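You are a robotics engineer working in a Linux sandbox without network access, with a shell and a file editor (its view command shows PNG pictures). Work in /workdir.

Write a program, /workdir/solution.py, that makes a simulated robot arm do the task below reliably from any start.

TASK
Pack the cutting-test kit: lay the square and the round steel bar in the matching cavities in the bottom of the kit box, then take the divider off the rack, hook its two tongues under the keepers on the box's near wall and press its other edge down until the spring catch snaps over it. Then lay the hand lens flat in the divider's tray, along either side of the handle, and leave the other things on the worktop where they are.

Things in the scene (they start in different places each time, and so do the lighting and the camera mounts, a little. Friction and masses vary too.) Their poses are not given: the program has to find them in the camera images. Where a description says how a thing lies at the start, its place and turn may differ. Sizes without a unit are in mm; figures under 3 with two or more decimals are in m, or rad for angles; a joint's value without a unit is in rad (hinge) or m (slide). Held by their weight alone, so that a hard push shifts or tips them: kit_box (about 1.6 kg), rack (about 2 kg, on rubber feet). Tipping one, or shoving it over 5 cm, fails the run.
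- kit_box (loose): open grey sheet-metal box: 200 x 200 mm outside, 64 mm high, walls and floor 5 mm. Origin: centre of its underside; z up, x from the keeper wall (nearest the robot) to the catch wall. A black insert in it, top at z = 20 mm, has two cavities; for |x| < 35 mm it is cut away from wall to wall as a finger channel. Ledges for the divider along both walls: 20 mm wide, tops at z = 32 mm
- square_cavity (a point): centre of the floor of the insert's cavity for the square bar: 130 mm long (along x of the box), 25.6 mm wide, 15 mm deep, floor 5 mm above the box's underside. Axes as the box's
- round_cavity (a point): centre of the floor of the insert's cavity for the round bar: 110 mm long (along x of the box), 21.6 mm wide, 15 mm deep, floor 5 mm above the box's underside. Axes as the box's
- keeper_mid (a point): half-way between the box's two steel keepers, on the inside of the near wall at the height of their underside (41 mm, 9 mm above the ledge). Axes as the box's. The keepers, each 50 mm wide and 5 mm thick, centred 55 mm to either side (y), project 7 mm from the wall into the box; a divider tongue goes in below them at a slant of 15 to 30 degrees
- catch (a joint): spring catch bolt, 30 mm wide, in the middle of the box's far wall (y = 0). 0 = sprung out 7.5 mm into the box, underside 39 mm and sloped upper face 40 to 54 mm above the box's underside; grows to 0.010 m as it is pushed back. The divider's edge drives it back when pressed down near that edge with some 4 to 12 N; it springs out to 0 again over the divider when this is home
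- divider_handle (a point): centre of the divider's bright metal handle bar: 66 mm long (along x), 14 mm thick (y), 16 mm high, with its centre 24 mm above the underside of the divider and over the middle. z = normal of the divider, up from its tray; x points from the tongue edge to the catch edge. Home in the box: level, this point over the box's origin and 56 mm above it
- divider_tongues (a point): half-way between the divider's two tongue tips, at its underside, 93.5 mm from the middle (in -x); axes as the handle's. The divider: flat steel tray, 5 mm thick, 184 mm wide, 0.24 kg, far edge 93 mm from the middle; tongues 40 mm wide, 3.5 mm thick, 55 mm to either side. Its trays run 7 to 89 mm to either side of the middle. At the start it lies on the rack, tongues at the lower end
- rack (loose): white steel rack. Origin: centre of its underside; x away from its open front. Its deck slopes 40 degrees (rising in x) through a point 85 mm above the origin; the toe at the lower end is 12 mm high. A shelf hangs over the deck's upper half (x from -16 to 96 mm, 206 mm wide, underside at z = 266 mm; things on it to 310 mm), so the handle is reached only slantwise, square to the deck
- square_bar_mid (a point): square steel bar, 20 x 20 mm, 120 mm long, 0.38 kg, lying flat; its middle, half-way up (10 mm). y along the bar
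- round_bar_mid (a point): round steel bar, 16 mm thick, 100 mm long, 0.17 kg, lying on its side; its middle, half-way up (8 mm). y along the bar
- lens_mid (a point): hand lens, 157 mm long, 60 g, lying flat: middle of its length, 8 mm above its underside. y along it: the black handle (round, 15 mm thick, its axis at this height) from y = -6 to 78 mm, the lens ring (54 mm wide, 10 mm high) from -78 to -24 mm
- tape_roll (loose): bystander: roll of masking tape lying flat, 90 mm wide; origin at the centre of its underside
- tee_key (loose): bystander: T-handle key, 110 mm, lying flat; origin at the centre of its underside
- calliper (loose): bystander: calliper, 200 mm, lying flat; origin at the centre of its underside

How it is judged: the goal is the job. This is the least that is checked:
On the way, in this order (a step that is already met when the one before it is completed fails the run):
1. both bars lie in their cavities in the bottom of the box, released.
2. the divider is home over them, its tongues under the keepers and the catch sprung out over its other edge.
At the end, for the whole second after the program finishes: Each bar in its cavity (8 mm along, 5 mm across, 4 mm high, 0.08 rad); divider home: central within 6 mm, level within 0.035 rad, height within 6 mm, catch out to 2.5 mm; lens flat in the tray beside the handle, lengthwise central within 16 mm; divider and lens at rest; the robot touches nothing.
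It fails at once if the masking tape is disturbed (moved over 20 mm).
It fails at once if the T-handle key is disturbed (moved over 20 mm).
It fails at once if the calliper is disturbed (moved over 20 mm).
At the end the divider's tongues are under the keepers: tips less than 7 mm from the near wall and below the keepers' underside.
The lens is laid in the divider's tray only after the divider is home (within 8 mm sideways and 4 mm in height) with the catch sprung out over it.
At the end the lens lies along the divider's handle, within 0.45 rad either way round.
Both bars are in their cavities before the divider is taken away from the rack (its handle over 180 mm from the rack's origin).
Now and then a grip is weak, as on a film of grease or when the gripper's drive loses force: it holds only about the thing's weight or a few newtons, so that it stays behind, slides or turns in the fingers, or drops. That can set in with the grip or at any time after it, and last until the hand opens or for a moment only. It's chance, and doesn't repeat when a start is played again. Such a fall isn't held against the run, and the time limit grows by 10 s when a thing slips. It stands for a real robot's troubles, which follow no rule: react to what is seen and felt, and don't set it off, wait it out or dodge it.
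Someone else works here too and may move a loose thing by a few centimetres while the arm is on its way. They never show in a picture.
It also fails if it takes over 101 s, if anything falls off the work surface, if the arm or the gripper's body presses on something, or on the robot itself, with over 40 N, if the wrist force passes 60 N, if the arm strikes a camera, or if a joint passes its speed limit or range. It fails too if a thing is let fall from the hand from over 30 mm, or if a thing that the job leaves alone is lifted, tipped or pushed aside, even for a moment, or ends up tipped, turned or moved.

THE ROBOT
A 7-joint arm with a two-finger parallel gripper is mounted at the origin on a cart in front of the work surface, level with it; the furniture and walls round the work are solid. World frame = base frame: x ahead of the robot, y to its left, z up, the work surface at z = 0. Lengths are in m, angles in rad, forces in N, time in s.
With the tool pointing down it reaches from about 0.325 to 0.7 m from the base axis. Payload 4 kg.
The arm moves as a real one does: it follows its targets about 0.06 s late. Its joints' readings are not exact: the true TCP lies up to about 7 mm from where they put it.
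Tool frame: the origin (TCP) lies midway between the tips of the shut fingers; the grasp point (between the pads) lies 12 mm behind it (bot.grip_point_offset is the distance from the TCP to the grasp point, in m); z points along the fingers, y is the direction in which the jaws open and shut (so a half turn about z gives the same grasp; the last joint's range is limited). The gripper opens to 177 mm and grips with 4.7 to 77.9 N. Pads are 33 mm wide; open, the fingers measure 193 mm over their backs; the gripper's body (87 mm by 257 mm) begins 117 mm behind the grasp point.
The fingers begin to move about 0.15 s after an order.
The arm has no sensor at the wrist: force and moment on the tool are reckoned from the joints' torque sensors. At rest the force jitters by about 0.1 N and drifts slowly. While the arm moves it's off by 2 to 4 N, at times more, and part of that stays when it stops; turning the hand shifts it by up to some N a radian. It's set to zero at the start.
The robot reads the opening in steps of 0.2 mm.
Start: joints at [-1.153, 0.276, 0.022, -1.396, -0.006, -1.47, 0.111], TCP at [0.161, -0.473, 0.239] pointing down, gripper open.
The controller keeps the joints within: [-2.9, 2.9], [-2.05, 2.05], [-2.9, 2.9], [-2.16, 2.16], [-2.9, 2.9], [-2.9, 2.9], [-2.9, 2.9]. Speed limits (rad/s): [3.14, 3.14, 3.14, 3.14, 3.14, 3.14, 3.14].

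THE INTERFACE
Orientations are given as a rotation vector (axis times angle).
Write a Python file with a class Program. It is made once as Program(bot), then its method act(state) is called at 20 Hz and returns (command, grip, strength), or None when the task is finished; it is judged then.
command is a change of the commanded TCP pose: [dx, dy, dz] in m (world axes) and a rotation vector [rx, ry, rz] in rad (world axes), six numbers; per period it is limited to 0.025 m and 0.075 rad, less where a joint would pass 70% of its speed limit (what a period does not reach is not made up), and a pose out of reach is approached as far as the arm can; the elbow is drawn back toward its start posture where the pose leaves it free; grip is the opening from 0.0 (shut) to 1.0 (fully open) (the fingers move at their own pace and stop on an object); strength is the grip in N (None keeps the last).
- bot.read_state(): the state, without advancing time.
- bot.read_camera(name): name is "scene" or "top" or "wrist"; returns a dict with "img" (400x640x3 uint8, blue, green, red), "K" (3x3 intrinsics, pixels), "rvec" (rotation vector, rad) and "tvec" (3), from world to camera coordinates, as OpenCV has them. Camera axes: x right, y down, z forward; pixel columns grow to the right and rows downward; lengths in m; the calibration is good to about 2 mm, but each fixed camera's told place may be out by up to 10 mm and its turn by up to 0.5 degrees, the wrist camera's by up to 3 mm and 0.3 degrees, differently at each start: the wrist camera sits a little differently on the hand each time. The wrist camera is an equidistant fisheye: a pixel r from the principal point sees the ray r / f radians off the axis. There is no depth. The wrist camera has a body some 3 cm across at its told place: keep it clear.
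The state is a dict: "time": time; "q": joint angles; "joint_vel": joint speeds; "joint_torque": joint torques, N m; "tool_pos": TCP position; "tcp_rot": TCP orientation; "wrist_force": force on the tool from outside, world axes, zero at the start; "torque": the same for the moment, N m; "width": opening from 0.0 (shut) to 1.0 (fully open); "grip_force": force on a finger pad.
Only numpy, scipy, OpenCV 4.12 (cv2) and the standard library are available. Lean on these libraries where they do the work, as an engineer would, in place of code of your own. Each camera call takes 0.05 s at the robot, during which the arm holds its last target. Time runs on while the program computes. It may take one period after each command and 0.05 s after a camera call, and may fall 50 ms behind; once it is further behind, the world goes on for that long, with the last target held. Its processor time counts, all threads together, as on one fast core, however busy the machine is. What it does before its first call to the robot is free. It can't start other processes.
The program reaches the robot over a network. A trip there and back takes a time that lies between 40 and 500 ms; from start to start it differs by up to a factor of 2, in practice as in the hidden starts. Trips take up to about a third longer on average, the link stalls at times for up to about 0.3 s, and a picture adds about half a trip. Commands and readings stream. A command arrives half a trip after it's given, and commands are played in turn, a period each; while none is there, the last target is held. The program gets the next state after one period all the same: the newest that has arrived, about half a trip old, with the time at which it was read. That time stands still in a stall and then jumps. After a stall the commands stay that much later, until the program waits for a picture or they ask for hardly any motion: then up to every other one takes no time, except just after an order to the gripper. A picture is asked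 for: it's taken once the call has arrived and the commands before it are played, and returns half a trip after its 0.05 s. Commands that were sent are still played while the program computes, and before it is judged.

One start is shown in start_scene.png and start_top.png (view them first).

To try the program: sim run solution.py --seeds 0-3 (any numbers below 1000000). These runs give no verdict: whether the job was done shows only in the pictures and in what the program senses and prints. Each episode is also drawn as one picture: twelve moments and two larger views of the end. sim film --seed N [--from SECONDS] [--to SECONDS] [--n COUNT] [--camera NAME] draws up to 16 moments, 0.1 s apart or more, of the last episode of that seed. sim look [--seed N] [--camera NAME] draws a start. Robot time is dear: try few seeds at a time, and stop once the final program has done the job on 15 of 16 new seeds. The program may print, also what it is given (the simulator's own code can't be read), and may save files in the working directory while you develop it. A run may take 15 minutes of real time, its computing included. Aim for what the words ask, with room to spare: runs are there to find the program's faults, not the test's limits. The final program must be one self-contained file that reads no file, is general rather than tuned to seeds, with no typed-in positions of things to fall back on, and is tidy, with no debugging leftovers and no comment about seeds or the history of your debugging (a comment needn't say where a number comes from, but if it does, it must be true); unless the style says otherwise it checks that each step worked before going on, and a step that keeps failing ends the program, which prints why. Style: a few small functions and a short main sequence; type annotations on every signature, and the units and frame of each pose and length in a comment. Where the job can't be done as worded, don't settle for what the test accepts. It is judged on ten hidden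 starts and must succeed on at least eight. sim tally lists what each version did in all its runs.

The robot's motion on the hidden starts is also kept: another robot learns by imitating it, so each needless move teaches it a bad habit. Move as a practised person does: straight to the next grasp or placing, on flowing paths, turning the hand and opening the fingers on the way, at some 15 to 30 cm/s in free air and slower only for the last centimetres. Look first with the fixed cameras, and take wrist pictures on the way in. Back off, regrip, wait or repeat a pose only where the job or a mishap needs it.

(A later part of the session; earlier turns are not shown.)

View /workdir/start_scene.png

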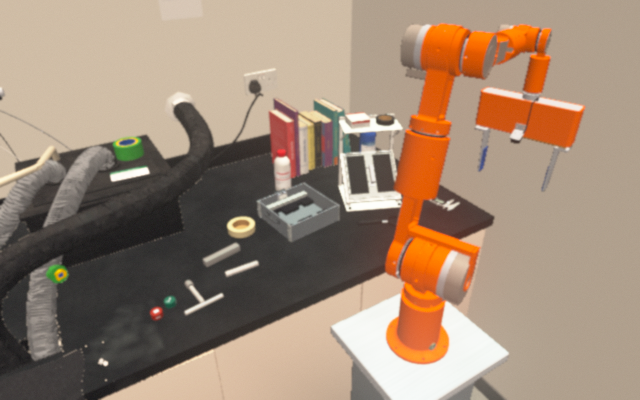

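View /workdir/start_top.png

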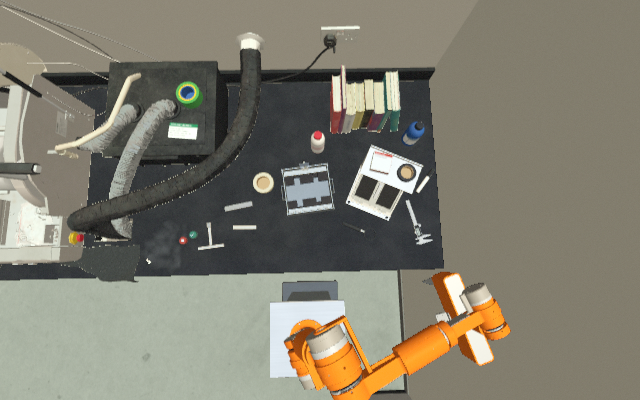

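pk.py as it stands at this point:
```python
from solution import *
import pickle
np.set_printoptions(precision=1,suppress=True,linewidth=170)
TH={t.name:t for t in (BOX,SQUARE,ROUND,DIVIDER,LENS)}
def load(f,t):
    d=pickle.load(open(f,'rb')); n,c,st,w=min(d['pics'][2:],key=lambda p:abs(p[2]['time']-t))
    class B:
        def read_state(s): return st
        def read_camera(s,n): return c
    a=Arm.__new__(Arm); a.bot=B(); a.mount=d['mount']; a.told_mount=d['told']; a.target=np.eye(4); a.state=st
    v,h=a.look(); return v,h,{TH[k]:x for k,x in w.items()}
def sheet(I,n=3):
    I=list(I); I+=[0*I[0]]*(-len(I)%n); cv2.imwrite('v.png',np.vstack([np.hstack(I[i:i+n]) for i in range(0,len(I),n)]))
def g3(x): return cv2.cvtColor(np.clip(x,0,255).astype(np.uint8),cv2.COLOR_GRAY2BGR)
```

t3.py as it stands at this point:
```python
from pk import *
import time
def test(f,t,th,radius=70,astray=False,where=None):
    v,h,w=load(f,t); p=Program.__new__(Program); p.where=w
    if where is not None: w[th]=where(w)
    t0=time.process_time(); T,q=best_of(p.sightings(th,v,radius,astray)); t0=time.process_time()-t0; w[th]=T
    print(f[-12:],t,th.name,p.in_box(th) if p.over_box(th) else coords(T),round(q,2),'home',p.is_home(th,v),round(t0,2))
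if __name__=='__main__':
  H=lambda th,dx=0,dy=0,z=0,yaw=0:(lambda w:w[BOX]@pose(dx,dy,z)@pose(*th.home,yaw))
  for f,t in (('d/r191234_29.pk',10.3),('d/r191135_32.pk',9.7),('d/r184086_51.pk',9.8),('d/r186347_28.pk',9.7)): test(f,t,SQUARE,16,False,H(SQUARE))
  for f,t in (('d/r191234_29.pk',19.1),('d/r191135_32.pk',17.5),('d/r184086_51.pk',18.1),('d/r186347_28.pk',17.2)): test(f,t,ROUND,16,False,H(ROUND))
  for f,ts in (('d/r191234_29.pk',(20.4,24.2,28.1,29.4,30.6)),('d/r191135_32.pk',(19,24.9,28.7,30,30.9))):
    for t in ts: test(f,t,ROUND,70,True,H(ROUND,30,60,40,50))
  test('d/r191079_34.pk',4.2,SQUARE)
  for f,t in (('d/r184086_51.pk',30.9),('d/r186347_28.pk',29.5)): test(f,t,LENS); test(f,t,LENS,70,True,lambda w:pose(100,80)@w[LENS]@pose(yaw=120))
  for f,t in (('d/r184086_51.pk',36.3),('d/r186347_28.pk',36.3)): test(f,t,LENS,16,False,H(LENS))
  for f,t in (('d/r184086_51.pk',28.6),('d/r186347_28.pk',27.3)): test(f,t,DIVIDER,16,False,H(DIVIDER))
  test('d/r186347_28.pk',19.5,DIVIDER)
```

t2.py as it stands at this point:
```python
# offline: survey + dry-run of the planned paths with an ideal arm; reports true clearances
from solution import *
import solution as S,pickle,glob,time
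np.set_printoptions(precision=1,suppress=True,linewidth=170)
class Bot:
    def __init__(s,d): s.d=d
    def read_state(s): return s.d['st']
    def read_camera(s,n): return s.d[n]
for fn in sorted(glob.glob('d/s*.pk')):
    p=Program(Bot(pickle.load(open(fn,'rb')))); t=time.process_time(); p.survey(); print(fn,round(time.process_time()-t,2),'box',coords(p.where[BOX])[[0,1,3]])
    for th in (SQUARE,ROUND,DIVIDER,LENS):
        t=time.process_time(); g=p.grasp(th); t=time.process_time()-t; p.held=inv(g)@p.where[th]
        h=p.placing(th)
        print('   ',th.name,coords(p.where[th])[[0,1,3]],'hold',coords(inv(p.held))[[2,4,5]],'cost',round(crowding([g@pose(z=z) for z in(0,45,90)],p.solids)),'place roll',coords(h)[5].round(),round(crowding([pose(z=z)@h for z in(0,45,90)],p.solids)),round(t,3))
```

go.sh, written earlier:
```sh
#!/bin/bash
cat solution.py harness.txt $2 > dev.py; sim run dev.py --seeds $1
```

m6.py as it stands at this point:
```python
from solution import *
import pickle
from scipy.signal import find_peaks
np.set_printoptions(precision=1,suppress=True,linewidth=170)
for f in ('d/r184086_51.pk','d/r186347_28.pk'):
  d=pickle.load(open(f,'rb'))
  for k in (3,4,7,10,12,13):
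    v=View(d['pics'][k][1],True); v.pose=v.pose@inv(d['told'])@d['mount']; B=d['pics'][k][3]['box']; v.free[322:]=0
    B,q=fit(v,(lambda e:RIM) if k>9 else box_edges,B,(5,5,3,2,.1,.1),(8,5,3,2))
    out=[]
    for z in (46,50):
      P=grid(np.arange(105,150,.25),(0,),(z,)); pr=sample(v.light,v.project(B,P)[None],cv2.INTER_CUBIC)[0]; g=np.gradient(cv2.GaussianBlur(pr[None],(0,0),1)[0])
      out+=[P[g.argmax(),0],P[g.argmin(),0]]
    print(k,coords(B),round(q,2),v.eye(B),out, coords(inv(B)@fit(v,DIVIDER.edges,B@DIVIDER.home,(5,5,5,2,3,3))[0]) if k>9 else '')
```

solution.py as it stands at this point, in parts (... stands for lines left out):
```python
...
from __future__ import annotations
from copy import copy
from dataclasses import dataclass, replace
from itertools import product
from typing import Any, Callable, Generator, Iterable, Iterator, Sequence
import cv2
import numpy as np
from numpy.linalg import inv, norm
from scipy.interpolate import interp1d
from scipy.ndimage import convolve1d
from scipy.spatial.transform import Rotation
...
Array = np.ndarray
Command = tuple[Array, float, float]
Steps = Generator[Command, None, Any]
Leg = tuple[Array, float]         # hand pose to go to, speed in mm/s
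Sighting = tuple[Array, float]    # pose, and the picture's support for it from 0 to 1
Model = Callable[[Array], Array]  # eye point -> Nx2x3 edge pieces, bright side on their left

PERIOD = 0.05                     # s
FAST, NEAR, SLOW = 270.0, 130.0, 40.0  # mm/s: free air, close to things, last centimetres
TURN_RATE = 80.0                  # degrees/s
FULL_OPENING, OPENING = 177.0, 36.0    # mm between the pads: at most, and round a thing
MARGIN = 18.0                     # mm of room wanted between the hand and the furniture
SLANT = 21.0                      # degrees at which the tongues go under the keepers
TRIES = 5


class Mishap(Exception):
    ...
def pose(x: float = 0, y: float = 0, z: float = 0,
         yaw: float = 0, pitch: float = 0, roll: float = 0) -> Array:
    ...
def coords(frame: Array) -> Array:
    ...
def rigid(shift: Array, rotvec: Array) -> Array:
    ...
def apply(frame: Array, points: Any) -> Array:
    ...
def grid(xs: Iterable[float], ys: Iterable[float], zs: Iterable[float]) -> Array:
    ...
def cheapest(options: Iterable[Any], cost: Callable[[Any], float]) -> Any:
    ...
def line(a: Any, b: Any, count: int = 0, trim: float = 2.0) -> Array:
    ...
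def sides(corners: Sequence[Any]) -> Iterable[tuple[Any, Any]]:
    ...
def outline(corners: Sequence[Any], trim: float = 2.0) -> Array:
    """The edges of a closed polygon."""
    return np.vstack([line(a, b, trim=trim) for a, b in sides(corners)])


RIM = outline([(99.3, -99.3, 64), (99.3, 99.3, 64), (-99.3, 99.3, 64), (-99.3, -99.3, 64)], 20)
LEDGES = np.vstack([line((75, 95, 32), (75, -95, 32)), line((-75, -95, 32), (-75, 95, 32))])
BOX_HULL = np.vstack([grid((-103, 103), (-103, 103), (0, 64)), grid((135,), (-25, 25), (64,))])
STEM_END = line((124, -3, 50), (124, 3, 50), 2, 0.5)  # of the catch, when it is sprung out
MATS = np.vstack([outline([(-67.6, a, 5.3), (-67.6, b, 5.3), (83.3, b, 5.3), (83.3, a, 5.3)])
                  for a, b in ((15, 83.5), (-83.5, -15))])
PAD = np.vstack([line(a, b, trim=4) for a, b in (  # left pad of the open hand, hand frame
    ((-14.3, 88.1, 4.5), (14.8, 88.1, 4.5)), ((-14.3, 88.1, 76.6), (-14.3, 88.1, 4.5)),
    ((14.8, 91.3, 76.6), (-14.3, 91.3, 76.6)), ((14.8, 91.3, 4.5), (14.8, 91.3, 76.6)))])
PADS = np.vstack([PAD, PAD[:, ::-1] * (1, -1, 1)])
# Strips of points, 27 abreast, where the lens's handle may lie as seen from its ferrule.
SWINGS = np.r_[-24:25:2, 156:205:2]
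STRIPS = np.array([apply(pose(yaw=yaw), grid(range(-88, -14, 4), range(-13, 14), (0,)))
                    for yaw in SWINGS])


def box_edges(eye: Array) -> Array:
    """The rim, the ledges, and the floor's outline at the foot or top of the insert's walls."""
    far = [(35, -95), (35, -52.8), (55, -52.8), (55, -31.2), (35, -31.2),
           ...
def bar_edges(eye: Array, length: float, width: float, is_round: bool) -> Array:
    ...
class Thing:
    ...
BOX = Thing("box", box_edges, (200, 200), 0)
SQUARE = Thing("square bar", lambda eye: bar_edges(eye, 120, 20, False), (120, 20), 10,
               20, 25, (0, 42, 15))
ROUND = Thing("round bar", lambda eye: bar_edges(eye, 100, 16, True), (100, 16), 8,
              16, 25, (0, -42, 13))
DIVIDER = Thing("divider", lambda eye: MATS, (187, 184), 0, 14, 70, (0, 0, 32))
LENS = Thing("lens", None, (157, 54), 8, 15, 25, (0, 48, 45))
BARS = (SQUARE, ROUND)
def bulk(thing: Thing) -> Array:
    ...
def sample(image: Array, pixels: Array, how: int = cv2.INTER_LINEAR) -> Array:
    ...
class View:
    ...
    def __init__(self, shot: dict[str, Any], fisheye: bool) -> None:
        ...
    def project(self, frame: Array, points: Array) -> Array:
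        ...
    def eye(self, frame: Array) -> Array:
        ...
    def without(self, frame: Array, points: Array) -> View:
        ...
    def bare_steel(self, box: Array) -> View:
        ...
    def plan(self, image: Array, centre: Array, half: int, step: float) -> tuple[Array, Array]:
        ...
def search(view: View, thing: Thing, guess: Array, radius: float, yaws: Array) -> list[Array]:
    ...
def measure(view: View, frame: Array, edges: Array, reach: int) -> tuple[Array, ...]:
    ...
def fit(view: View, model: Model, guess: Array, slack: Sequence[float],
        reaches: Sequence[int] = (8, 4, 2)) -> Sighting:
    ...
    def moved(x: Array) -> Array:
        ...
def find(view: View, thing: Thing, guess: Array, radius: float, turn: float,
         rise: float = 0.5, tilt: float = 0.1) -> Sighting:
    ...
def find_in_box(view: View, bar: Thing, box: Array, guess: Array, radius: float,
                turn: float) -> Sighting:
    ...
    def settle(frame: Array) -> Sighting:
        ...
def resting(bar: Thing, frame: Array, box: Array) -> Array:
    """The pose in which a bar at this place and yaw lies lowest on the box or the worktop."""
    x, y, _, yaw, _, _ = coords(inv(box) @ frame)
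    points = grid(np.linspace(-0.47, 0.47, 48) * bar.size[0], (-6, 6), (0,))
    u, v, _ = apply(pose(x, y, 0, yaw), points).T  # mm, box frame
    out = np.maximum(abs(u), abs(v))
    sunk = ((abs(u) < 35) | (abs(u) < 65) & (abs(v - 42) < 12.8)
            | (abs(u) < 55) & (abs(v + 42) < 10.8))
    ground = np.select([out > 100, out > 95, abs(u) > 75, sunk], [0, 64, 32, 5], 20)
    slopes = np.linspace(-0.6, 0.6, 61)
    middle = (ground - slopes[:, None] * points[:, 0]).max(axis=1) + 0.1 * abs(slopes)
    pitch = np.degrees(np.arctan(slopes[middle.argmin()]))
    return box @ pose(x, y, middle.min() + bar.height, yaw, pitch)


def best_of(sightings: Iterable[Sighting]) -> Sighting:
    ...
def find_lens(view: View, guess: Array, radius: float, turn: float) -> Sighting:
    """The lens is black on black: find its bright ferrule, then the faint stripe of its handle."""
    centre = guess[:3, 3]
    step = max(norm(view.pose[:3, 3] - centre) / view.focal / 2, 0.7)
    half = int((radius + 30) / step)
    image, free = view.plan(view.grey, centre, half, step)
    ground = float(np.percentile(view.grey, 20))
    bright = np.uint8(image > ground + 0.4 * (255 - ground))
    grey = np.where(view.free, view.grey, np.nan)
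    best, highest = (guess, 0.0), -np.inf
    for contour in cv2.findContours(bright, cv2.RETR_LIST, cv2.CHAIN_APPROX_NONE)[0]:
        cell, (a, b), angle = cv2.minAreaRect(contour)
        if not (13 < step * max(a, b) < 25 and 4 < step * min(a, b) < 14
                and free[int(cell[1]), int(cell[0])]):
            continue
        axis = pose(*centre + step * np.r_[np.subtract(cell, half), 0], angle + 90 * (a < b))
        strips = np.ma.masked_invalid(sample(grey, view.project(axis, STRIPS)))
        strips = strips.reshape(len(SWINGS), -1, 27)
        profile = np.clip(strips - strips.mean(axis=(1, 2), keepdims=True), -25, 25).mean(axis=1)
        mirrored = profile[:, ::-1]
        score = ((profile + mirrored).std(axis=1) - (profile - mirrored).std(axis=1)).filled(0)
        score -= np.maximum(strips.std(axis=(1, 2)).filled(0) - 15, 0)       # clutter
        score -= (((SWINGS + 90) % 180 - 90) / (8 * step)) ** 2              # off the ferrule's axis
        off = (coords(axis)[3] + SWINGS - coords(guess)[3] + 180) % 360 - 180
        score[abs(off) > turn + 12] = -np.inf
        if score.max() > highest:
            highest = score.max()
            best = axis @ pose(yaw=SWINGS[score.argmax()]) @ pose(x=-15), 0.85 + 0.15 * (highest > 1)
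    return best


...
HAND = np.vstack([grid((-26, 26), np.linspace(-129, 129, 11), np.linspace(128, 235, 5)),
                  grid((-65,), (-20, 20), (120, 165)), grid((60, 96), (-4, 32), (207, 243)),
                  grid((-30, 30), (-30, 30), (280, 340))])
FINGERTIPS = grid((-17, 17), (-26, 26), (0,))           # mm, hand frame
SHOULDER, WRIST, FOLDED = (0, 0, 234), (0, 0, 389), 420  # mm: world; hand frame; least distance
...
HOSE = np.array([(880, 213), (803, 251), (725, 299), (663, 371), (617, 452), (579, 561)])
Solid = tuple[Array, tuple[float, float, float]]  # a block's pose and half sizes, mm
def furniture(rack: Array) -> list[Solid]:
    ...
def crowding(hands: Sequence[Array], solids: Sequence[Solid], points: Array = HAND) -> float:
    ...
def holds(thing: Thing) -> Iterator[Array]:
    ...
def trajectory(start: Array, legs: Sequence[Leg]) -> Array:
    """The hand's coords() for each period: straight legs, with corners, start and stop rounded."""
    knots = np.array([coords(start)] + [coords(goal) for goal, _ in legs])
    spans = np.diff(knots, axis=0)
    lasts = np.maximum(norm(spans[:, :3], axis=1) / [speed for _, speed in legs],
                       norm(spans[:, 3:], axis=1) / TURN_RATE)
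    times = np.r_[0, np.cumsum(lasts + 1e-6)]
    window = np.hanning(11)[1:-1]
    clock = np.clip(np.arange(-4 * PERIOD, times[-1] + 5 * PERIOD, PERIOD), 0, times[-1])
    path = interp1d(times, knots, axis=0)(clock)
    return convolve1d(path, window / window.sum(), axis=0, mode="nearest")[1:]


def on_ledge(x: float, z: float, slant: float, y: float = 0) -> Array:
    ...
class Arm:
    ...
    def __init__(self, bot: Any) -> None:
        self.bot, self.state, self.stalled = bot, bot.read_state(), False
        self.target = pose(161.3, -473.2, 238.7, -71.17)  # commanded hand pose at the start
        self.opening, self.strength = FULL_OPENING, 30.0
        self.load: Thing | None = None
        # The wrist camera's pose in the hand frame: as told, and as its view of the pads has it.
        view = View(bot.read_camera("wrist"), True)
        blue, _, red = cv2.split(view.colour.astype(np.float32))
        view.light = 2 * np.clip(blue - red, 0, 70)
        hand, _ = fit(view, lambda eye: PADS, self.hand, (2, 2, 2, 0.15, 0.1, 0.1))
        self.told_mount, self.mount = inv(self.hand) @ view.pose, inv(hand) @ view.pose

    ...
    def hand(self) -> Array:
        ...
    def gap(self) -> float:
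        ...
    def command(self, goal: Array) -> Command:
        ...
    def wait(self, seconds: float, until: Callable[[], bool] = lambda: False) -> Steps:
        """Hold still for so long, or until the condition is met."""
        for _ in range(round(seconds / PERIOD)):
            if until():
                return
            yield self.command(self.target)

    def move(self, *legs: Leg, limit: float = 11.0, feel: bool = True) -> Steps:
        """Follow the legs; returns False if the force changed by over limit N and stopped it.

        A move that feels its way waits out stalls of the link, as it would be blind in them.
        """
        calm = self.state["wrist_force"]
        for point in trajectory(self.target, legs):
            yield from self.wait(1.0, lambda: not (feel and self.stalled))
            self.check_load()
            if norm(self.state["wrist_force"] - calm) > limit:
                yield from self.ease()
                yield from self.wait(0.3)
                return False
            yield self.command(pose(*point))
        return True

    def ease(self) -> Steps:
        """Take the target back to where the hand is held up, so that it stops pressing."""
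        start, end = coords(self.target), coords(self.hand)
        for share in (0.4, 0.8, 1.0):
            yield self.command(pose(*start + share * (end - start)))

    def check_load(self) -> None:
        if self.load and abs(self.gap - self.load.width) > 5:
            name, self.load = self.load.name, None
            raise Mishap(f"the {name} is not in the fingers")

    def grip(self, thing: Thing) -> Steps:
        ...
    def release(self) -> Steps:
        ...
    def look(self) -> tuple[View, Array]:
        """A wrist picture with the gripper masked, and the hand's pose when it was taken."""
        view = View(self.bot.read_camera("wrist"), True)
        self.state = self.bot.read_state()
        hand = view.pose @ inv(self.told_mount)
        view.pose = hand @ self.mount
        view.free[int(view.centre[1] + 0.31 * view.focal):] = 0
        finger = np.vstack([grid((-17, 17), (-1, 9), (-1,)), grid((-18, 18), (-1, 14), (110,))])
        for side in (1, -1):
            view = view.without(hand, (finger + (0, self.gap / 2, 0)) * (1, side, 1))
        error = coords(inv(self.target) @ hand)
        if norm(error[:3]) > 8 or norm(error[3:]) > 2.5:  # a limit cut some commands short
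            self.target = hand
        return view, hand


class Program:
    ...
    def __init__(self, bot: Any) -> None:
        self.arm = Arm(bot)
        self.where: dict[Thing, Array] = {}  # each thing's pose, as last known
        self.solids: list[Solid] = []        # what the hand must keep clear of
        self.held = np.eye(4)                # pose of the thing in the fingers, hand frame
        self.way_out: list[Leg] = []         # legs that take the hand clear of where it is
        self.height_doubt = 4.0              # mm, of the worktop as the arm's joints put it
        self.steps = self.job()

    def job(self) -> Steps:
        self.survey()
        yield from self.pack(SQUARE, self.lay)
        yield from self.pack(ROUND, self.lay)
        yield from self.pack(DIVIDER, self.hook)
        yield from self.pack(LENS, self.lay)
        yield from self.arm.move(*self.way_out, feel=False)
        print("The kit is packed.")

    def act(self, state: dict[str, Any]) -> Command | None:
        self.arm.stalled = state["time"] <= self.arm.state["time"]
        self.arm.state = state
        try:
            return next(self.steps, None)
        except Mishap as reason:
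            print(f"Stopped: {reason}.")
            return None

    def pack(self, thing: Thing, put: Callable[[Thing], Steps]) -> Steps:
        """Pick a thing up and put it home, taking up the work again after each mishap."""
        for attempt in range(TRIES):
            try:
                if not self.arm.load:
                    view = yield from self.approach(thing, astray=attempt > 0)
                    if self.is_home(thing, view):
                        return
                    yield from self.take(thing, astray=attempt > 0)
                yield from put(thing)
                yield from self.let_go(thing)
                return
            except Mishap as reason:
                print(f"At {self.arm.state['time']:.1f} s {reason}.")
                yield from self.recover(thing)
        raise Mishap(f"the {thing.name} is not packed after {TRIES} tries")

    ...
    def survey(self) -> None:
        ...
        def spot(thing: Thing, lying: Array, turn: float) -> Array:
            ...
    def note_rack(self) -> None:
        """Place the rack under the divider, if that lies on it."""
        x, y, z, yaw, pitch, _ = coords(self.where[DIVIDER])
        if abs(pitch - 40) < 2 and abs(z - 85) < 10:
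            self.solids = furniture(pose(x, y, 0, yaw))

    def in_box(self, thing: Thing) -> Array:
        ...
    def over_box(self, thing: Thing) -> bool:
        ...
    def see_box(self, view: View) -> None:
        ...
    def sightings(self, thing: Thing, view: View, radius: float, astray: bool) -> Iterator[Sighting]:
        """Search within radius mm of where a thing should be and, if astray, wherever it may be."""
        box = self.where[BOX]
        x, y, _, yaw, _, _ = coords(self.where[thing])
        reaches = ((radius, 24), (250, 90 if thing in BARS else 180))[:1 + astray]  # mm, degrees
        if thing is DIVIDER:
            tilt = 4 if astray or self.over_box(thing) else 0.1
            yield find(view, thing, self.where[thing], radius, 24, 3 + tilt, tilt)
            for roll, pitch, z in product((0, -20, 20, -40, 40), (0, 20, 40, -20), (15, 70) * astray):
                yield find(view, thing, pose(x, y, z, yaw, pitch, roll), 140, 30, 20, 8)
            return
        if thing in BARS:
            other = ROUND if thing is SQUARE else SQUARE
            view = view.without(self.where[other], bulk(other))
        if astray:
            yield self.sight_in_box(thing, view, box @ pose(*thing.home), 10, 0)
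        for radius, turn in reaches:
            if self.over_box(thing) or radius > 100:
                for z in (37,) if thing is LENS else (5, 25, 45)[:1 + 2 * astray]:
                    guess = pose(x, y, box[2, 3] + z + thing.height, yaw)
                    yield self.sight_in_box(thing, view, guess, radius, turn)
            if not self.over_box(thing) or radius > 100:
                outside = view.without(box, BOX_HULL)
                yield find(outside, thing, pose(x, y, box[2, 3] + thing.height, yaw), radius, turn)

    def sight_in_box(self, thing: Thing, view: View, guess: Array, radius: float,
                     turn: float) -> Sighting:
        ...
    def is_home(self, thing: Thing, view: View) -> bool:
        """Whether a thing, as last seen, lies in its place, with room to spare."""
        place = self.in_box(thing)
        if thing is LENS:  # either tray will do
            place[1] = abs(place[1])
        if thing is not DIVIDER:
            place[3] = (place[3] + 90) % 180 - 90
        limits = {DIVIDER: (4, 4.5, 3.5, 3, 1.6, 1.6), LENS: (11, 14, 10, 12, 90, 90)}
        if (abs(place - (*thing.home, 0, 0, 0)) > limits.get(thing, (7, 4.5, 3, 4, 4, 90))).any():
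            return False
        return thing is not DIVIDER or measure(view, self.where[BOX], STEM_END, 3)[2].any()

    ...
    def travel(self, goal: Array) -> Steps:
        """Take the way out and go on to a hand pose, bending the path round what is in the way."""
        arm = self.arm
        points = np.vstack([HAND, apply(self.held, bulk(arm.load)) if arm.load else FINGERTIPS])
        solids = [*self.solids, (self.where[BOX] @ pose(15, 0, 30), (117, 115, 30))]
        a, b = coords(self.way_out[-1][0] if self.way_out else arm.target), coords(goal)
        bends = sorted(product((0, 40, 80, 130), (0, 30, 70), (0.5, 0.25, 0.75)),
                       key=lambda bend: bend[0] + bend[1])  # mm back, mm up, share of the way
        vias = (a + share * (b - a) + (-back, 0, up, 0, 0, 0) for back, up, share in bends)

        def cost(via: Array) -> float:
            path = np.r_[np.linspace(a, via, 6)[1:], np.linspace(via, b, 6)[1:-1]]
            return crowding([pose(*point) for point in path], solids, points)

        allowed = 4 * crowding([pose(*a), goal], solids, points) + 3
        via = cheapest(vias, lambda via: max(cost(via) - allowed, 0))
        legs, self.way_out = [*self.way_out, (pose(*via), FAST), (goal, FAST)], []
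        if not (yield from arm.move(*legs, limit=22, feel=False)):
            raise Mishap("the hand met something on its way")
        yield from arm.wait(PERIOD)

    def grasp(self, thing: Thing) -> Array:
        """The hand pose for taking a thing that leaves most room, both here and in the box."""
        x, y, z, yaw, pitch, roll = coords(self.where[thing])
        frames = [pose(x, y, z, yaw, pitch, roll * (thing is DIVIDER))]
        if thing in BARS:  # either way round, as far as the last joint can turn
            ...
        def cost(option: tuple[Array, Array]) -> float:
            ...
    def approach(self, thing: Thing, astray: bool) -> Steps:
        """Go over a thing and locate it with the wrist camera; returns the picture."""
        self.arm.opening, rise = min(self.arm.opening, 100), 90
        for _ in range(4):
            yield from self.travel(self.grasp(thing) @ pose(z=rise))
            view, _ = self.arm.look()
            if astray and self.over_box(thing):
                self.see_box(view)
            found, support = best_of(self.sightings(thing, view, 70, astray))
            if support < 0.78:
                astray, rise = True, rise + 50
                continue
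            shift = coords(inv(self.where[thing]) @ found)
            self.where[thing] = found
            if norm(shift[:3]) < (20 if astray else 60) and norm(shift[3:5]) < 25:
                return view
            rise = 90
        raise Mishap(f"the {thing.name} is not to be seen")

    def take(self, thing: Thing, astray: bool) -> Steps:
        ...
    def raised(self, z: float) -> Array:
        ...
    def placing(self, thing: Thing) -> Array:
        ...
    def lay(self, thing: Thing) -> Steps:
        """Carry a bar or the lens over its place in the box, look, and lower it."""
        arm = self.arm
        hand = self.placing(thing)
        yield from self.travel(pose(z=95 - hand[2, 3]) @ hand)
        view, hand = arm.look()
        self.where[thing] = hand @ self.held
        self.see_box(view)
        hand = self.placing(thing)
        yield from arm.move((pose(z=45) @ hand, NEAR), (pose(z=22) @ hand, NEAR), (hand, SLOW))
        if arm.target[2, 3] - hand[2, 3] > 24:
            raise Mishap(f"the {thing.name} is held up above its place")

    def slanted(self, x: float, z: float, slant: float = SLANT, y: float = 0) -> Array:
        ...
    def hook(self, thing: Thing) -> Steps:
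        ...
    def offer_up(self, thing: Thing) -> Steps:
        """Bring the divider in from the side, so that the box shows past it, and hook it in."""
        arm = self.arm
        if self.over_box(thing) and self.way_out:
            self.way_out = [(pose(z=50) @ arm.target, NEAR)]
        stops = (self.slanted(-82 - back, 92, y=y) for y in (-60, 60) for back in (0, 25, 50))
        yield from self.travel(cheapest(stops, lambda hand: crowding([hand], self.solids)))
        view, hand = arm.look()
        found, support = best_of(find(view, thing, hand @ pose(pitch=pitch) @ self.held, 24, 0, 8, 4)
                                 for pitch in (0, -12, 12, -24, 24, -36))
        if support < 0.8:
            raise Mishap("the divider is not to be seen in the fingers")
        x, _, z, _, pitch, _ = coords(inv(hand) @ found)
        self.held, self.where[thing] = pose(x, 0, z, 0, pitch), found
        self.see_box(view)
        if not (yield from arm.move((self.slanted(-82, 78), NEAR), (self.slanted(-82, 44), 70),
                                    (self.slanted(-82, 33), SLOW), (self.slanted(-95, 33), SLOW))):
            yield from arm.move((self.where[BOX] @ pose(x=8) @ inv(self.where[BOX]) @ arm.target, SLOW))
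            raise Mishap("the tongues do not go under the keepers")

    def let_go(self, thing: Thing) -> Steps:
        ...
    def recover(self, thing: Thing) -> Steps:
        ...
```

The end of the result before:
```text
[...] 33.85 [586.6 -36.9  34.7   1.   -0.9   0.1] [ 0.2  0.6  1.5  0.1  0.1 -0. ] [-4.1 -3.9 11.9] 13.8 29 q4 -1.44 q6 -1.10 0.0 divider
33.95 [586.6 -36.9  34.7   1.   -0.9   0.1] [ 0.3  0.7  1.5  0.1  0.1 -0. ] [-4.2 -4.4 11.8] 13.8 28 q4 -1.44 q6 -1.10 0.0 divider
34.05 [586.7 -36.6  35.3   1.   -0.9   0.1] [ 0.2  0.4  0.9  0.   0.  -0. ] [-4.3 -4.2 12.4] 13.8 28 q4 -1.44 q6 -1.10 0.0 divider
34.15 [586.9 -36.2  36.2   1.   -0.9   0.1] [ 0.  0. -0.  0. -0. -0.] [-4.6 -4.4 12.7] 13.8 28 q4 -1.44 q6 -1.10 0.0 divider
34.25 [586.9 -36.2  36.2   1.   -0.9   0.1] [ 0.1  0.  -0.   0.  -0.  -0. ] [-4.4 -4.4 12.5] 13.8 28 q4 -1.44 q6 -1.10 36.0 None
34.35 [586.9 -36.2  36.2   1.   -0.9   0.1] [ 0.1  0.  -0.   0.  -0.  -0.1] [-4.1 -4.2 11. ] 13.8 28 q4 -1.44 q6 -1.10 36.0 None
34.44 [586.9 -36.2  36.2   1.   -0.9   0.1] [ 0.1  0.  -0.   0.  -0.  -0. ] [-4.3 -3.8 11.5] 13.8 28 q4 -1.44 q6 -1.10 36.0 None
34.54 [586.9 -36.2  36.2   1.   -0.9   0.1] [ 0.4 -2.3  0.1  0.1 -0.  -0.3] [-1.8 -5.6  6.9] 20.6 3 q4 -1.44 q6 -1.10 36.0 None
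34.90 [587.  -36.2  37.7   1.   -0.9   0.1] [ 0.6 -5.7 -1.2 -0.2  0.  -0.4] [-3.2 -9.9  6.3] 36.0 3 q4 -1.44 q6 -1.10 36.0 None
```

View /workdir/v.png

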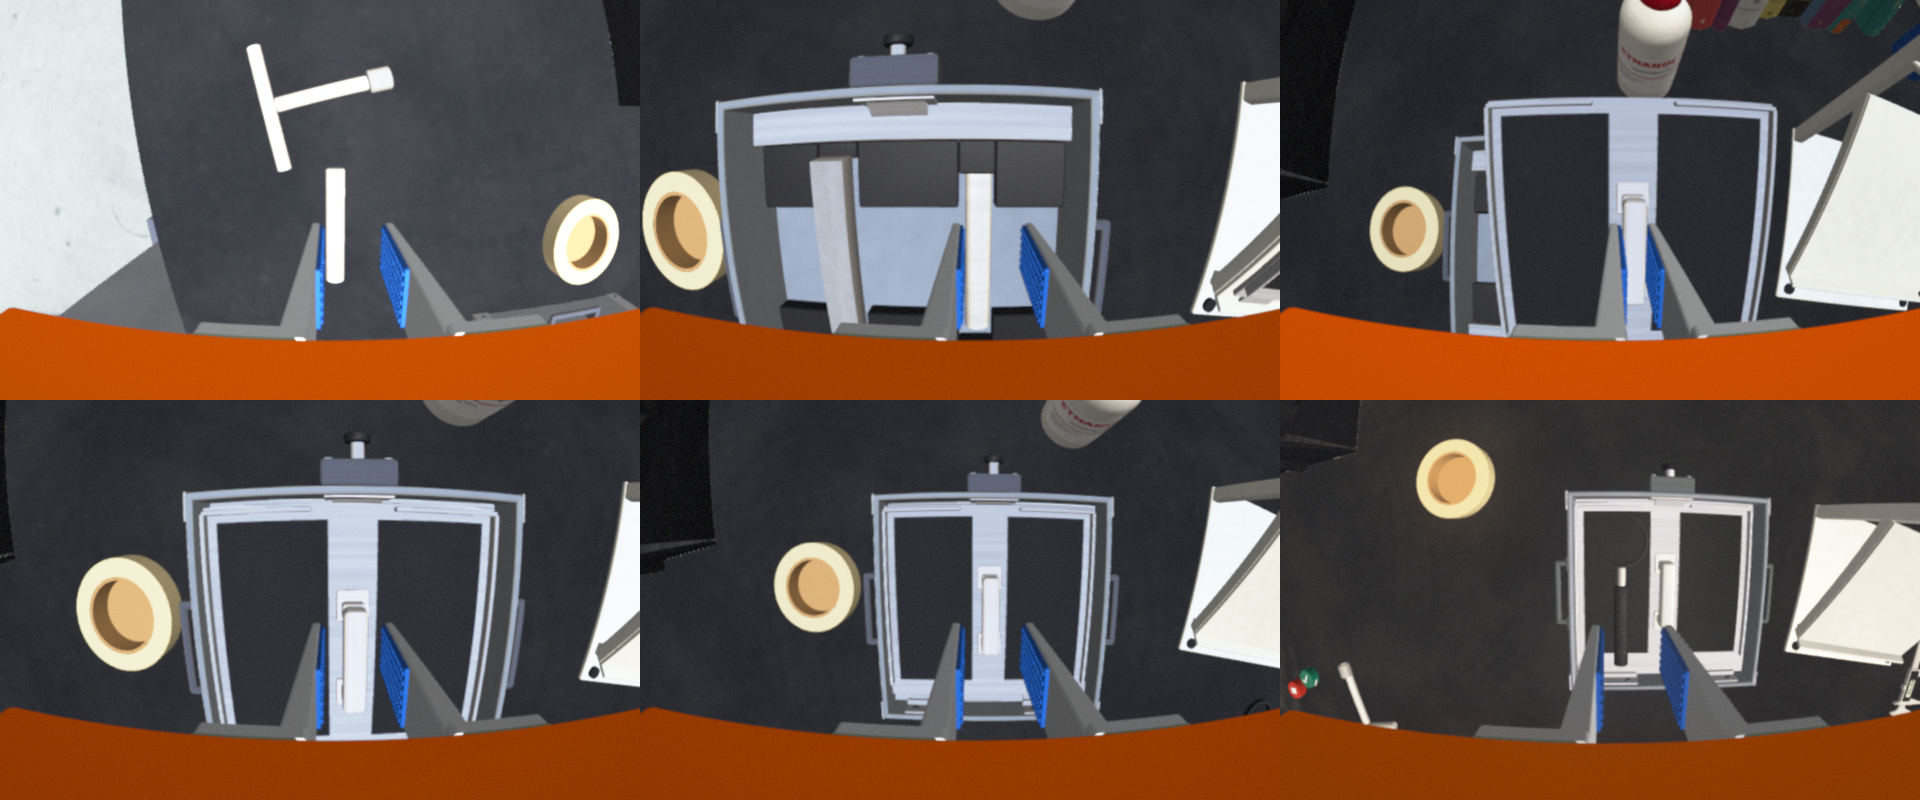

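```bash
cd /workdir; cat > vel.py <<'E'
from pk import *
import sys
for f in sys.argv[1:]:
    L=pickle.load(open(f,'rb'))['log']; V=np.array([abs(l[0]['joint_vel']) for l in L]); m=V.max(1)
    T=[pose(*l[1]) for l in L]; st=np.array([(norm(b[:3,3]-a[:3,3]),norm(cv2.Rodrigues(b[:3,:3]@a[:3,:3].T)[0])) for a,b in zip(T,T[1:])])
    print(f,'max step',st.max(0).round(3).tolist(),'q4',round(min(l[0]['q'][3] for l in L),2),round(max(l[0]['q'][3] for l in L),2),'q6',round(max(l[0]['q'][5] for l in L),2))
    for i in range(3,len(L)-3):
        if m[i]>1.6 and m[i]>=m[max(i-10,0):i+10].max(): print('   ',round(L[i][0]['time'],1),V[i],L[i][1],L[i][0]['q'])
E
python3 vel.py d/r198613_88.pk d/r195541_52.pk d/r195312_57.pk d/r197900_87.pk d/r195268_50.pk
```

```text
d/r198613_88.pk max step [16.255, 0.07] q4 -2.02 -0.84 q6 -0.16
    8.1 [0.6 0.2 0.7 0.  0.3 0.1 1.7] [668.1 100.   95.   -1.9  22.    0.1] [ 0.4  0.5 -0.2 -1.6  0.2 -0.7 -0.1]
    9.3 [0.7 0.5 0.5 1.9 0.1 2.2 0.1] [671.1  96.3 176.7  -7.5   0.4   0. ] [ 0.4  0.6 -0.3 -1.2  0.1 -1.2  0.3]
d/r195541_52.pk max step [13.5, 0.07] q4 -1.94 -0.8 q6 -0.48
    20.9 [1.4 0.  0.6 0.  1.6 0.3 1.9] [ 591.1 -269.   162.    -4.    39.8   -0.1] [-0.3  0.2 -0.1 -1.8  0.4 -0.5 -0.6]
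d/r195312_57.pk max step [13.5, 0.07] q4 -2.11 -1.39 q6 -0.19
    8.8 [1.  0.1 1.  0.1 0.5 0.3 1.9] [573.7 159.6  95.   20.   28.6  -2.5] [ 0.6  0.3 -0.2 -1.9  0.3 -0.5 -0.5]
    12.3 [1.1 0.3 1.1 0.3 0.4 0.7 1.7] [501.4 172.4  93.9  24.   18.6  -0. ] [ 0.9  0.3 -0.5 -2.   0.1 -0.5  0.2]
d/r197900_87.pk max step [13.5, 0.07] q4 -1.99 -1.21 q6 -0.2
    8.3 [0.4 0.5 0.6 1.5 0.  1.8 0.8] [587.4 183.1 142.3  35.2   0.1  -0. ] [ 0.4  0.4 -0.1 -1.6  0.  -0.9 -0.1]
d/r195268_50.pk max step [13.5, 0.07] q4 -2.0 -1.33 q6 -0.11
```

```bash
cd /workdir; python3 - <<'E'
exec(open('ed.py').read())
rep("TURN_RATE = 80.0                  # degrees/s","TURN_RATES = (80.0, 48.0, 48.0)   # degrees/s of yaw, pitch and roll")
rep("norm(spans[:, 3:], axis=1) / TURN_RATE)","norm(spans[:, 3:] / TURN_RATES, axis=1))")
rep("-0.47, 0.47","-0.49, 0.49")
rep("(7, 4.5, 3, 4, 4, 90)","(4, 4, 3, 4, 4, 90)")
rep("limit=30)","limit=24)")
rep("range(-88, -14, 4)","range(-72, -12, 3)")
rep("0.85 + 0.15 * (highest > 1)","1.0 if highest > bar else 0.5")
rep("    best, highest = (guess, 0.0), -np.inf\n","    best, highest = (guess, 0.0), -np.inf\n    bar = 1 if turn > 45 else -3  # the stripe must show when it alone tells the way round\n")
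between("    def move(self","    def check_load",'''    def update(self, state: dict[str, Any]) -> None:
        """Take in a new reading, and note if a joint's limits may be cutting commands short."""
        self.stalled, self.state = state["time"] <= self.state["time"], state
        self.adrift |= bool(abs(state["joint_vel"]).max() > 1.9 or abs(state["q"][3]) > 2.13)

    def move(self, *legs: Leg, limit: float = 11.0, feel: bool = True) -> Steps:
        """Follow the legs; returns False if the force grew by over limit N and stopped it.

        A move that feels its way waits out stalls of the link, as it would be blind in them.
        """
        calm = self.state["wrist_force"]
        for point in trajectory(self.target, legs):
            yield from self.wait(1.0, lambda: not (feel and self.stalled))
            self.check_load()
            force = self.state["wrist_force"]
            if norm(force - calm) > limit and norm(force) > norm(calm):
                yield from self.ease()
                yield from self.wait(0.3)
                return False
            yield self.command(pose(*point))
        return True

    def ease(self) -> Steps:
        """Take the target back to where the hand is held up, so that it stops pressing."""
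        start, end = coords(self.target), coords(self.hand)
        for point in np.linspace(start, end, 3 + int(norm(end - start) / 8))[1:]:
            yield self.command(pose(*point))

    def resync(self) -> Steps:
        """After commands were cut short, let the arm settle and take its pose as the target."""
        yield from self.wait(0.7)
        self.target, self.adrift = self.hand, False

''')
rep('''        error = coords(inv(self.target) @ hand)
        if norm(error[:3]) > 8 or norm(error[3:]) > 2.5:  # a limit cut some commands short
            self.target = hand
''','')
rep("self.bot, self.state, self.stalled = bot, bot.read_state(), False","self.bot, self.state = bot, bot.read_state()\n        self.stalled = self.adrift = False")
rep('''        self.arm.stalled = state["time"] <= self.arm.state["time"]
        self.arm.state = state
''','''        self.arm.update(state)
''')
rep('''        yield from arm.wait(PERIOD)
''','''        yield from arm.wait(PERIOD)
        view, hand = arm.look()
        error = coords(inv(arm.target) @ hand)
        if arm.adrift or norm(error[:3]) > 9 or norm(error[3:]) > 2:
            yield from arm.resync()
        return view, hand
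''')
rep('"""Take the way out and go on to a hand pose, bending the path round what is in the way."""','"""Take the way out, go on to a hand pose round whatever is in the way, and look()."""')
rep('''            yield from self.travel(self.grasp(thing) @ pose(z=rise))
            view, _ = self.arm.look()
''','''            view, _ = yield from self.travel(self.grasp(thing) @ pose(z=rise))
''')
rep('''        yield from self.travel(pose(z=95 - hand[2, 3]) @ hand)
        view, hand = arm.look()
''','''        view, hand = yield from self.travel(pose(z=95 - hand[2, 3]) @ hand)
''')
rep('''        yield from self.travel(cheapest(stops, lambda hand: crowding([hand], self.solids)))
        view, hand = arm.look()
''','''        view, hand = yield from self.travel(cheapest(stops, lambda at: crowding([at], self.solids)))
''')
rep('''                    view = yield from self.approach(thing, astray=attempt > 0)
                    if self.is_home(thing, view):
                        return
''','''                    if (yield from self.approach(thing, astray=attempt > 0)):
                        return
''')
rep("wrist camera; returns the picture.","wrist camera; returns whether it is at home.")
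rep('''            if norm(shift[:3]) < (20 if astray else 60) and norm(shift[3:5]) < 25:
                return view
''','''            if self.is_home(thing, view):
                return True
            if norm(shift[:3]) < (20 if astray else 60) and norm(shift[3:5]) < 25:
                return False
''')
rep("        yield from self.arm.move(*self.way_out, feel=False)\n","        if self.way_out:\n            yield from self.arm.move(*self.way_out, feel=False)\n")
rep("            self.solids = furniture(pose(x, y, 0, yaw))","            self.rack = pose(x, y, 0, yaw)\n            self.solids = furniture(self.rack)")
rep("        self.solids: list[Solid] = [] ","        self.rack = np.eye(4)\n        self.solids: list[Solid] = [] ")
rep("outside = view.without(box, BOX_HULL)","outside = view.without(box, BOX_HULL).without(self.rack, RACK_HULL)")
rep("STEM_END = ","RACK_HULL = np.vstack([grid((-95, 98), (-103, 103), (0, 12)), grid((85,), (-103, 103), (160,))])\nSTEM_END = ")
save()
E
python3 - <<'E'
from t3 import *
H=lambda th,dx=0,dy=0,z=0,yaw=0:(lambda w:w[BOX]@pose(dx,dy,z)@pose(*th.home,yaw))
import solution
o=Program.__new__
Program.rack=pose(600,-300,0,-10)
for f,t in (('d/r198014_82.pk',43.9),('d/r198014_82.pk',44.9),('d/r197900_87.pk',42.8),('d/r197900_87.pk',43.8)): test(f,t,LENS,70,True)
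for f,t in (('d/r184086_51.pk',30.9),('d/r186347_28.pk',29.5),('d/r198014_82.pk',36.9),('d/r197900_87.pk',36.1)): test(f,t,LENS); test(f,t,LENS,70,True,lambda w:pose(-30,110)@w[LENS]@pose(yaw=120))
E
OMP_NUM_THREADS=1 python3 t2.py | grep lens | cut -c1-40
(echo "PLAN={'divider':(.1,2.6),'lens':(.1,1.8)}"; cat inj.txt) > i2.txt; ./go.sh 24-27 i2.txt > o.txt; grep -vE " box  | bar  ?(in|\[)" o.txt | cut -c1-170 | awk '!/divider    \[/ || $NF>0.7'
```

```text
198014_82.pk 43.9 lens [ 0.8 46.9 45.   3.2 -0.1 -0.1] 1.0 home True 0.03
198014_82.pk 44.9 lens [ 0.4 46.2 45.   3.2 -0.   0. ] 1.0 home True 0.02
197900_87.pk 42.8 lens [ 1.  49.4 45.  -1.6  0.1 -0. ] 1.0 home True 0.02
197900_87.pk 43.8 lens [ 0.3 48.9 45.  -1.  -0.   0. ] 1.0 home True 0.02
184086_51.pk 30.9 lens [ 465.1 -224.6    9.   -94.1   -0.     0. ] 1.0 home False 0.03
184086_51.pk 30.9 lens [ 465.1 -224.5    9.   -94.1   -0.     0. ] 1.0 home False 0.84
186347_28.pk 29.5 lens [ 434.9 -200.     7.7  -66.8   -0.     0. ] 1.0 home False 0.03
186347_28.pk 29.5 lens [ 435.3 -199.8    7.7  -68.2   -0.     0. ] 1.0 home False 0.33
198014_82.pk 36.9 lens [ 388.6 -227.8    6.6  -90.    -0.     0. ] 1.0 home False 0.03
198014_82.pk 36.9 lens [ 388.7 -228.     6.6  -90.    -0.     0. ] 1.0 home False 0.47
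197900_87.pk 36.1 lens [ 455.4 -204.2    6.6  -81.9   -0.     0. ] 1.0 home False 0.03
197900_87.pk 36.1 lens [ 455.5 -204.3    6.6  -82.5   -0.     0. ] 1.0 home False 0.35
    lens [ 423.4 -189.8  -67.4] hold [-6
    lens [ 462.8 -226.9  -96. ] hold [-6
    lens [ 422.5 -214.1  -78.5] hold [-6
    lens [ 467.7 -186.9  -84. ] hold [-6
    lens [ 414.9 -133.1  -74.2] hold [-6
    lens [ 408.1 -132.6  -73.4] hold [-6
    lens [ 430.7 -196.5  -94. ] hold [-6
    lens [ 427.3 -176.6  -70.3] hold [-6
    lens [ 464.7 -165.2  -82. ] hold [-6
    lens [ 394.6 -270.4 -112.6] hold [-6
    lens [ 397.7 -239.1  -86. ] hold [-6
    lens [ 378.4 -254.8  -98. ] hold [-6
    lens [ 485.6 -168.9  -69.4] hold [-6
    lens [ 455.6 -126.   -98. ] hold [-6
seed 24: ran (50.24 s, 0.18 s of it while the program computed)
  peaks (forces smoothed over 0.04 s; joint_speed as a share of its limit): {'wrist_N': 22.33, 'joint_speed': 0.47}; upsets: ['square_bar was moved 35 mm at 3.1 s']
  printed:
       20.3 divider    [ 677.7 -251.3   85.6  -18.8   40.    -0. ] moved [12.  -8.5  0.7  0.3  0.   0. ] 0.98
      INJECT divider 0.95 [619. -98. 158.  -7.  29.   0.]
    At 24.1 s the divider is not in the fingers.
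       26.1 divider    [615.5 -51.9  60.1   2.    0.7  18.2] moved [-2.5 15.9  0.1  6.7  0.7 18.2] 0.97
       30.2 divider    [609.6  -3.9 126.6   0.5  21.1   0.2] moved [-1.2 -0.1  0.7 -0.   0.2 -0.3] 0.96
       34.9 divider    [607.1  53.8  30.2   0.6   0.4   0.2] moved [ 0.6  0.1  0.1 -0.2  1.1  0.2] 0.96
       37.1 lens       [ 409.8 -172.     6.5 -104.    -0.     0. ] moved [12.1 -8.5  0.  -0.7  0.   0. ] 1.0
      INJECT lens 0.47 [ 414. -160.   77. -103.    0.    0.]
    At 39.7 s the lens is not in the fingers.
       40.9 lens       [605.  101.3  43.6   0.5   0.1   0. ] moved [0. 0. 0. 0. 0. 0.] 0.0
       40.9 lens       [ 423.5 -147.7    6.5 -100.    -0.     0. ] moved [13.7 24.4  0.   4.   0.   0. ] 1.0
       41.7 lens       [605.  101.3  43.6   0.5   0.1   0. ] moved [0. 0. 0. 0. 0. 0.] 0.0
       41.7 lens       [ 423.4 -147.6    6.5  -99.3   -0.     0. ] moved [-0.1  0.   0.   0.7  0.   0. ] 1.0
       48.2 lens       [603.9 101.4  43.4   2.   -0.    0. ] moved [-1.3 -0.9  0.   1.5  0.   0. ] 1.0
    The kit is packed.
    /workdir/d/r201502_72.pk
seed 25: ran (43.79 s, 0.6 s of it while the program computed)
  peaks (forces smoothed over 0.04 s; joint_speed as a share of its limit): {'wrist_N': 24.4, 'joint_speed': 0.46}
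  printed:
       20.2 divider    [ 601.2 -352.9   85.1   -9.3   40.1   -0. ] moved [13.2  1.4  0.2 -0.1  0.1 -0. ] 0.98
      INJECT divider 1.14 [ 555. -161.  135.   -5.   29.    0.]
    At 23.5 s the divider is not in the fingers.
       25.0 divider    [ 551.  -146.1   40.6   -1.8   -1.3   -3.5] moved [ -6.9 -16.1 -19.4   3.2  -1.3  -3.5] 0.73
       25.0 divider    [ 551.  -146.1   40.3   -1.8   -1.2   -3.3] moved [ -6.9 -16.1 -29.7   3.2  -1.2  -3.3] 0.73
       25.0 divider    [ 551.  -146.1   40.1   -1.8   -0.9   -3.3] moved [ -6.9 -16.1 -29.9   3.2 -20.9  -3.3] 0.73
       25.0 divider    [ 550.8 -144.5   28.    -1.    -4.    13.4] moved [ -7.  -14.6  13.    3.9  16.   13.4] 0.77
       25.0 divider    [ 551.  -146.1   40.1   -1.8   -1.6   -3.2] moved [ -6.9 -16.1 -29.9   3.2  18.4  -3.2] 0.73
       25.0 divider    [ 551.  -146.1   40.5   -1.8   -1.2   -3.5] moved [ -6.9 -16.1 -29.5   3.2  -1.2  16.5] 0.73
       25.0 divider    [ 551.  -146.1   40.3   -1.8   -1.5   -3.4] moved [ -6.9 -16.1 -29.7   3.2  18.5  16.6] 0.73
       25.0 divider    [ 551.2 -143.    30.8   -2.     0.5   20.7] moved [ -6.6 -13.   15.8   3.    0.5   0.7] 0.92
       26.6 divider    [ 550.8 -144.    30.8   -2.2    0.5   20.7] moved [-0.4 -1.   0.  -0.2 -0.  -0. ] 0.97
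       30.5 divider    [552.5 -17.6 125.7  -2.2  20.9   0.3] moved [-1.  -0.  -0.3 -0.  -0.  -0. ] 0.97
       35.4 divider    [552.7  43.2  30.6  -1.7   0.4   0.3] moved [ 0.4 -0.  -0.3 -0.1  1.   0.3] 0.97
       37.5 lens       [ 405.8 -230.8    7.1  -92.    -0.     0. ] moved [14.2  5.9  0.  -2.   0.   0. ] 1.0
      INJECT lens 1.74 [535.  72.  95.  -7.   0.  -0.]
    At 41.3 s the lens is not in the fingers.
       42.5 lens       [548.7 100.2  44.1   4.   -0.    0. ] moved [-4.8  8.1  0.   5.7 -0.1 -0. ] 1.0
    The kit is packed.
    /workdir/d/r201274_70.pk
seed 26: ran (60.24 s, 15.04 s of it while the program computed)
  peaks (forces smoothed over 0.04 s; joint_speed as a share of its limit): {'wrist_N': 18.1, 'joint_speed': 0.35}
  printed:
    At 6.6 s the square bar is not in the fingers.
       25.5 divider    [ 605.5 -267.2   85.5  -16.4   40.    -0. ] moved [18.7 -4.7  0.6  0.8  0.  -0. ] 0.98
      INJECT divider 0.28 [ 589. -262.  108.  -16.   37.   -0.]
    At 28.1 s the divider is not in the fingers.
    At 35.5 s the divider is not to be seen.
    At 44.0 s the divider is not to be seen.
    At 51.2 s the divider is not to be seen.
    At 58.2 s the divider is not to be seen.
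    Stopped: the divider is not packed after 5 tries.
    /workdir/d/r202482_73.pk
seed 27: ran (51.46 s, 0.38 s of it while the program computed)
  peaks (forces smoothed over 0.04 s; joint_speed as a share of its limit): {'wrist_N': 11.0, 'joint_speed': 0.48}; upsets: ['square_bar was moved 32 mm at 3.0 s']
  printed:
       21.3 divider    [ 633.4 -320.5   85.5  -21.2   40.1   -0.1] moved [-1.8  4.1  0.5  0.1  0.1 -0.1] 0.97
      INJECT divider 0.7 [ 610. -229.  135.  -16.   35.   -0.]
    At 24.1 s the divider is not in the fingers.
       25.7 divider    [ 512.6 -180.8   -1.6  -17.7   26.2    7.4] moved [-109.4   17.6  -16.6   -3.5  -13.8    7.4] 0.76
       25.7 divider    [ 479.7 -169.4   -4.1  -20.6   -0.4    2. ] moved [-142.4   29.   -19.1   -6.3   19.6    2. ] 0.95
       27.1 divider    [ 480.5 -169.6   -1.8  -20.6    0.4   -0.1] moved [ 0.9 -0.2  2.2 -0.   0.8 -2.1] 0.97
       31.2 divider    [653.2 -34.8 125.2  -2.3  21.1  -0.2] moved [-1.   0.1 -0.1  0.   0.  -0.3] 0.97
       35.8 divider    [652.4  24.5  30.1  -2.4   0.4   0. ] moved [-1.4  0.1  2.2  0.1  1.  -0.1] 0.96
       38.1 lens       [ 387.9 -278.7    6.4  -54.5   -0.     0. ] moved [-23.    2.    0.   29.1   0.    0. ] 1.0
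       39.1 lens       [ 387.7 -278.8    6.4  -53.7   -0.     0. ] moved [-0.2 -0.   0.   0.7  0.   0. ] 1.0
      INJECT lens 0.43 [ 383. -270.   67.  -54.    0.    0.]
    At 41.6 s the lens is not in the fingers.
       42.8 lens       [654.   72.9  43.5  -2.7   0.1   0. ] moved [0. 0. 0. 0. 0. 0.] 0.0
       42.8 lens       [ 397.1 -263.7    6.4  -55.    -0.     0. ] moved [ 9.4 15.1  0.  -1.3  0.   0. ] 1.0
       49.4 lens       [652.6  72.9  43.4  -2.   -0.    0. ] moved [-1.7 -0.5  0.   0.8  0.   0. ] 1.0
    The kit is packed.
    /workdir/d/r201594_77.pk
seed 24 drawn, picture: /workdir/pics/film_37_24.png
seed 25 drawn, picture: /workdir/pics/film_37_25.png
seed 26 drawn, picture: /workdir/pics/film_37_26.png
seed 27 drawn, picture: /workdir/pics/film_37_27.png
4 run
```

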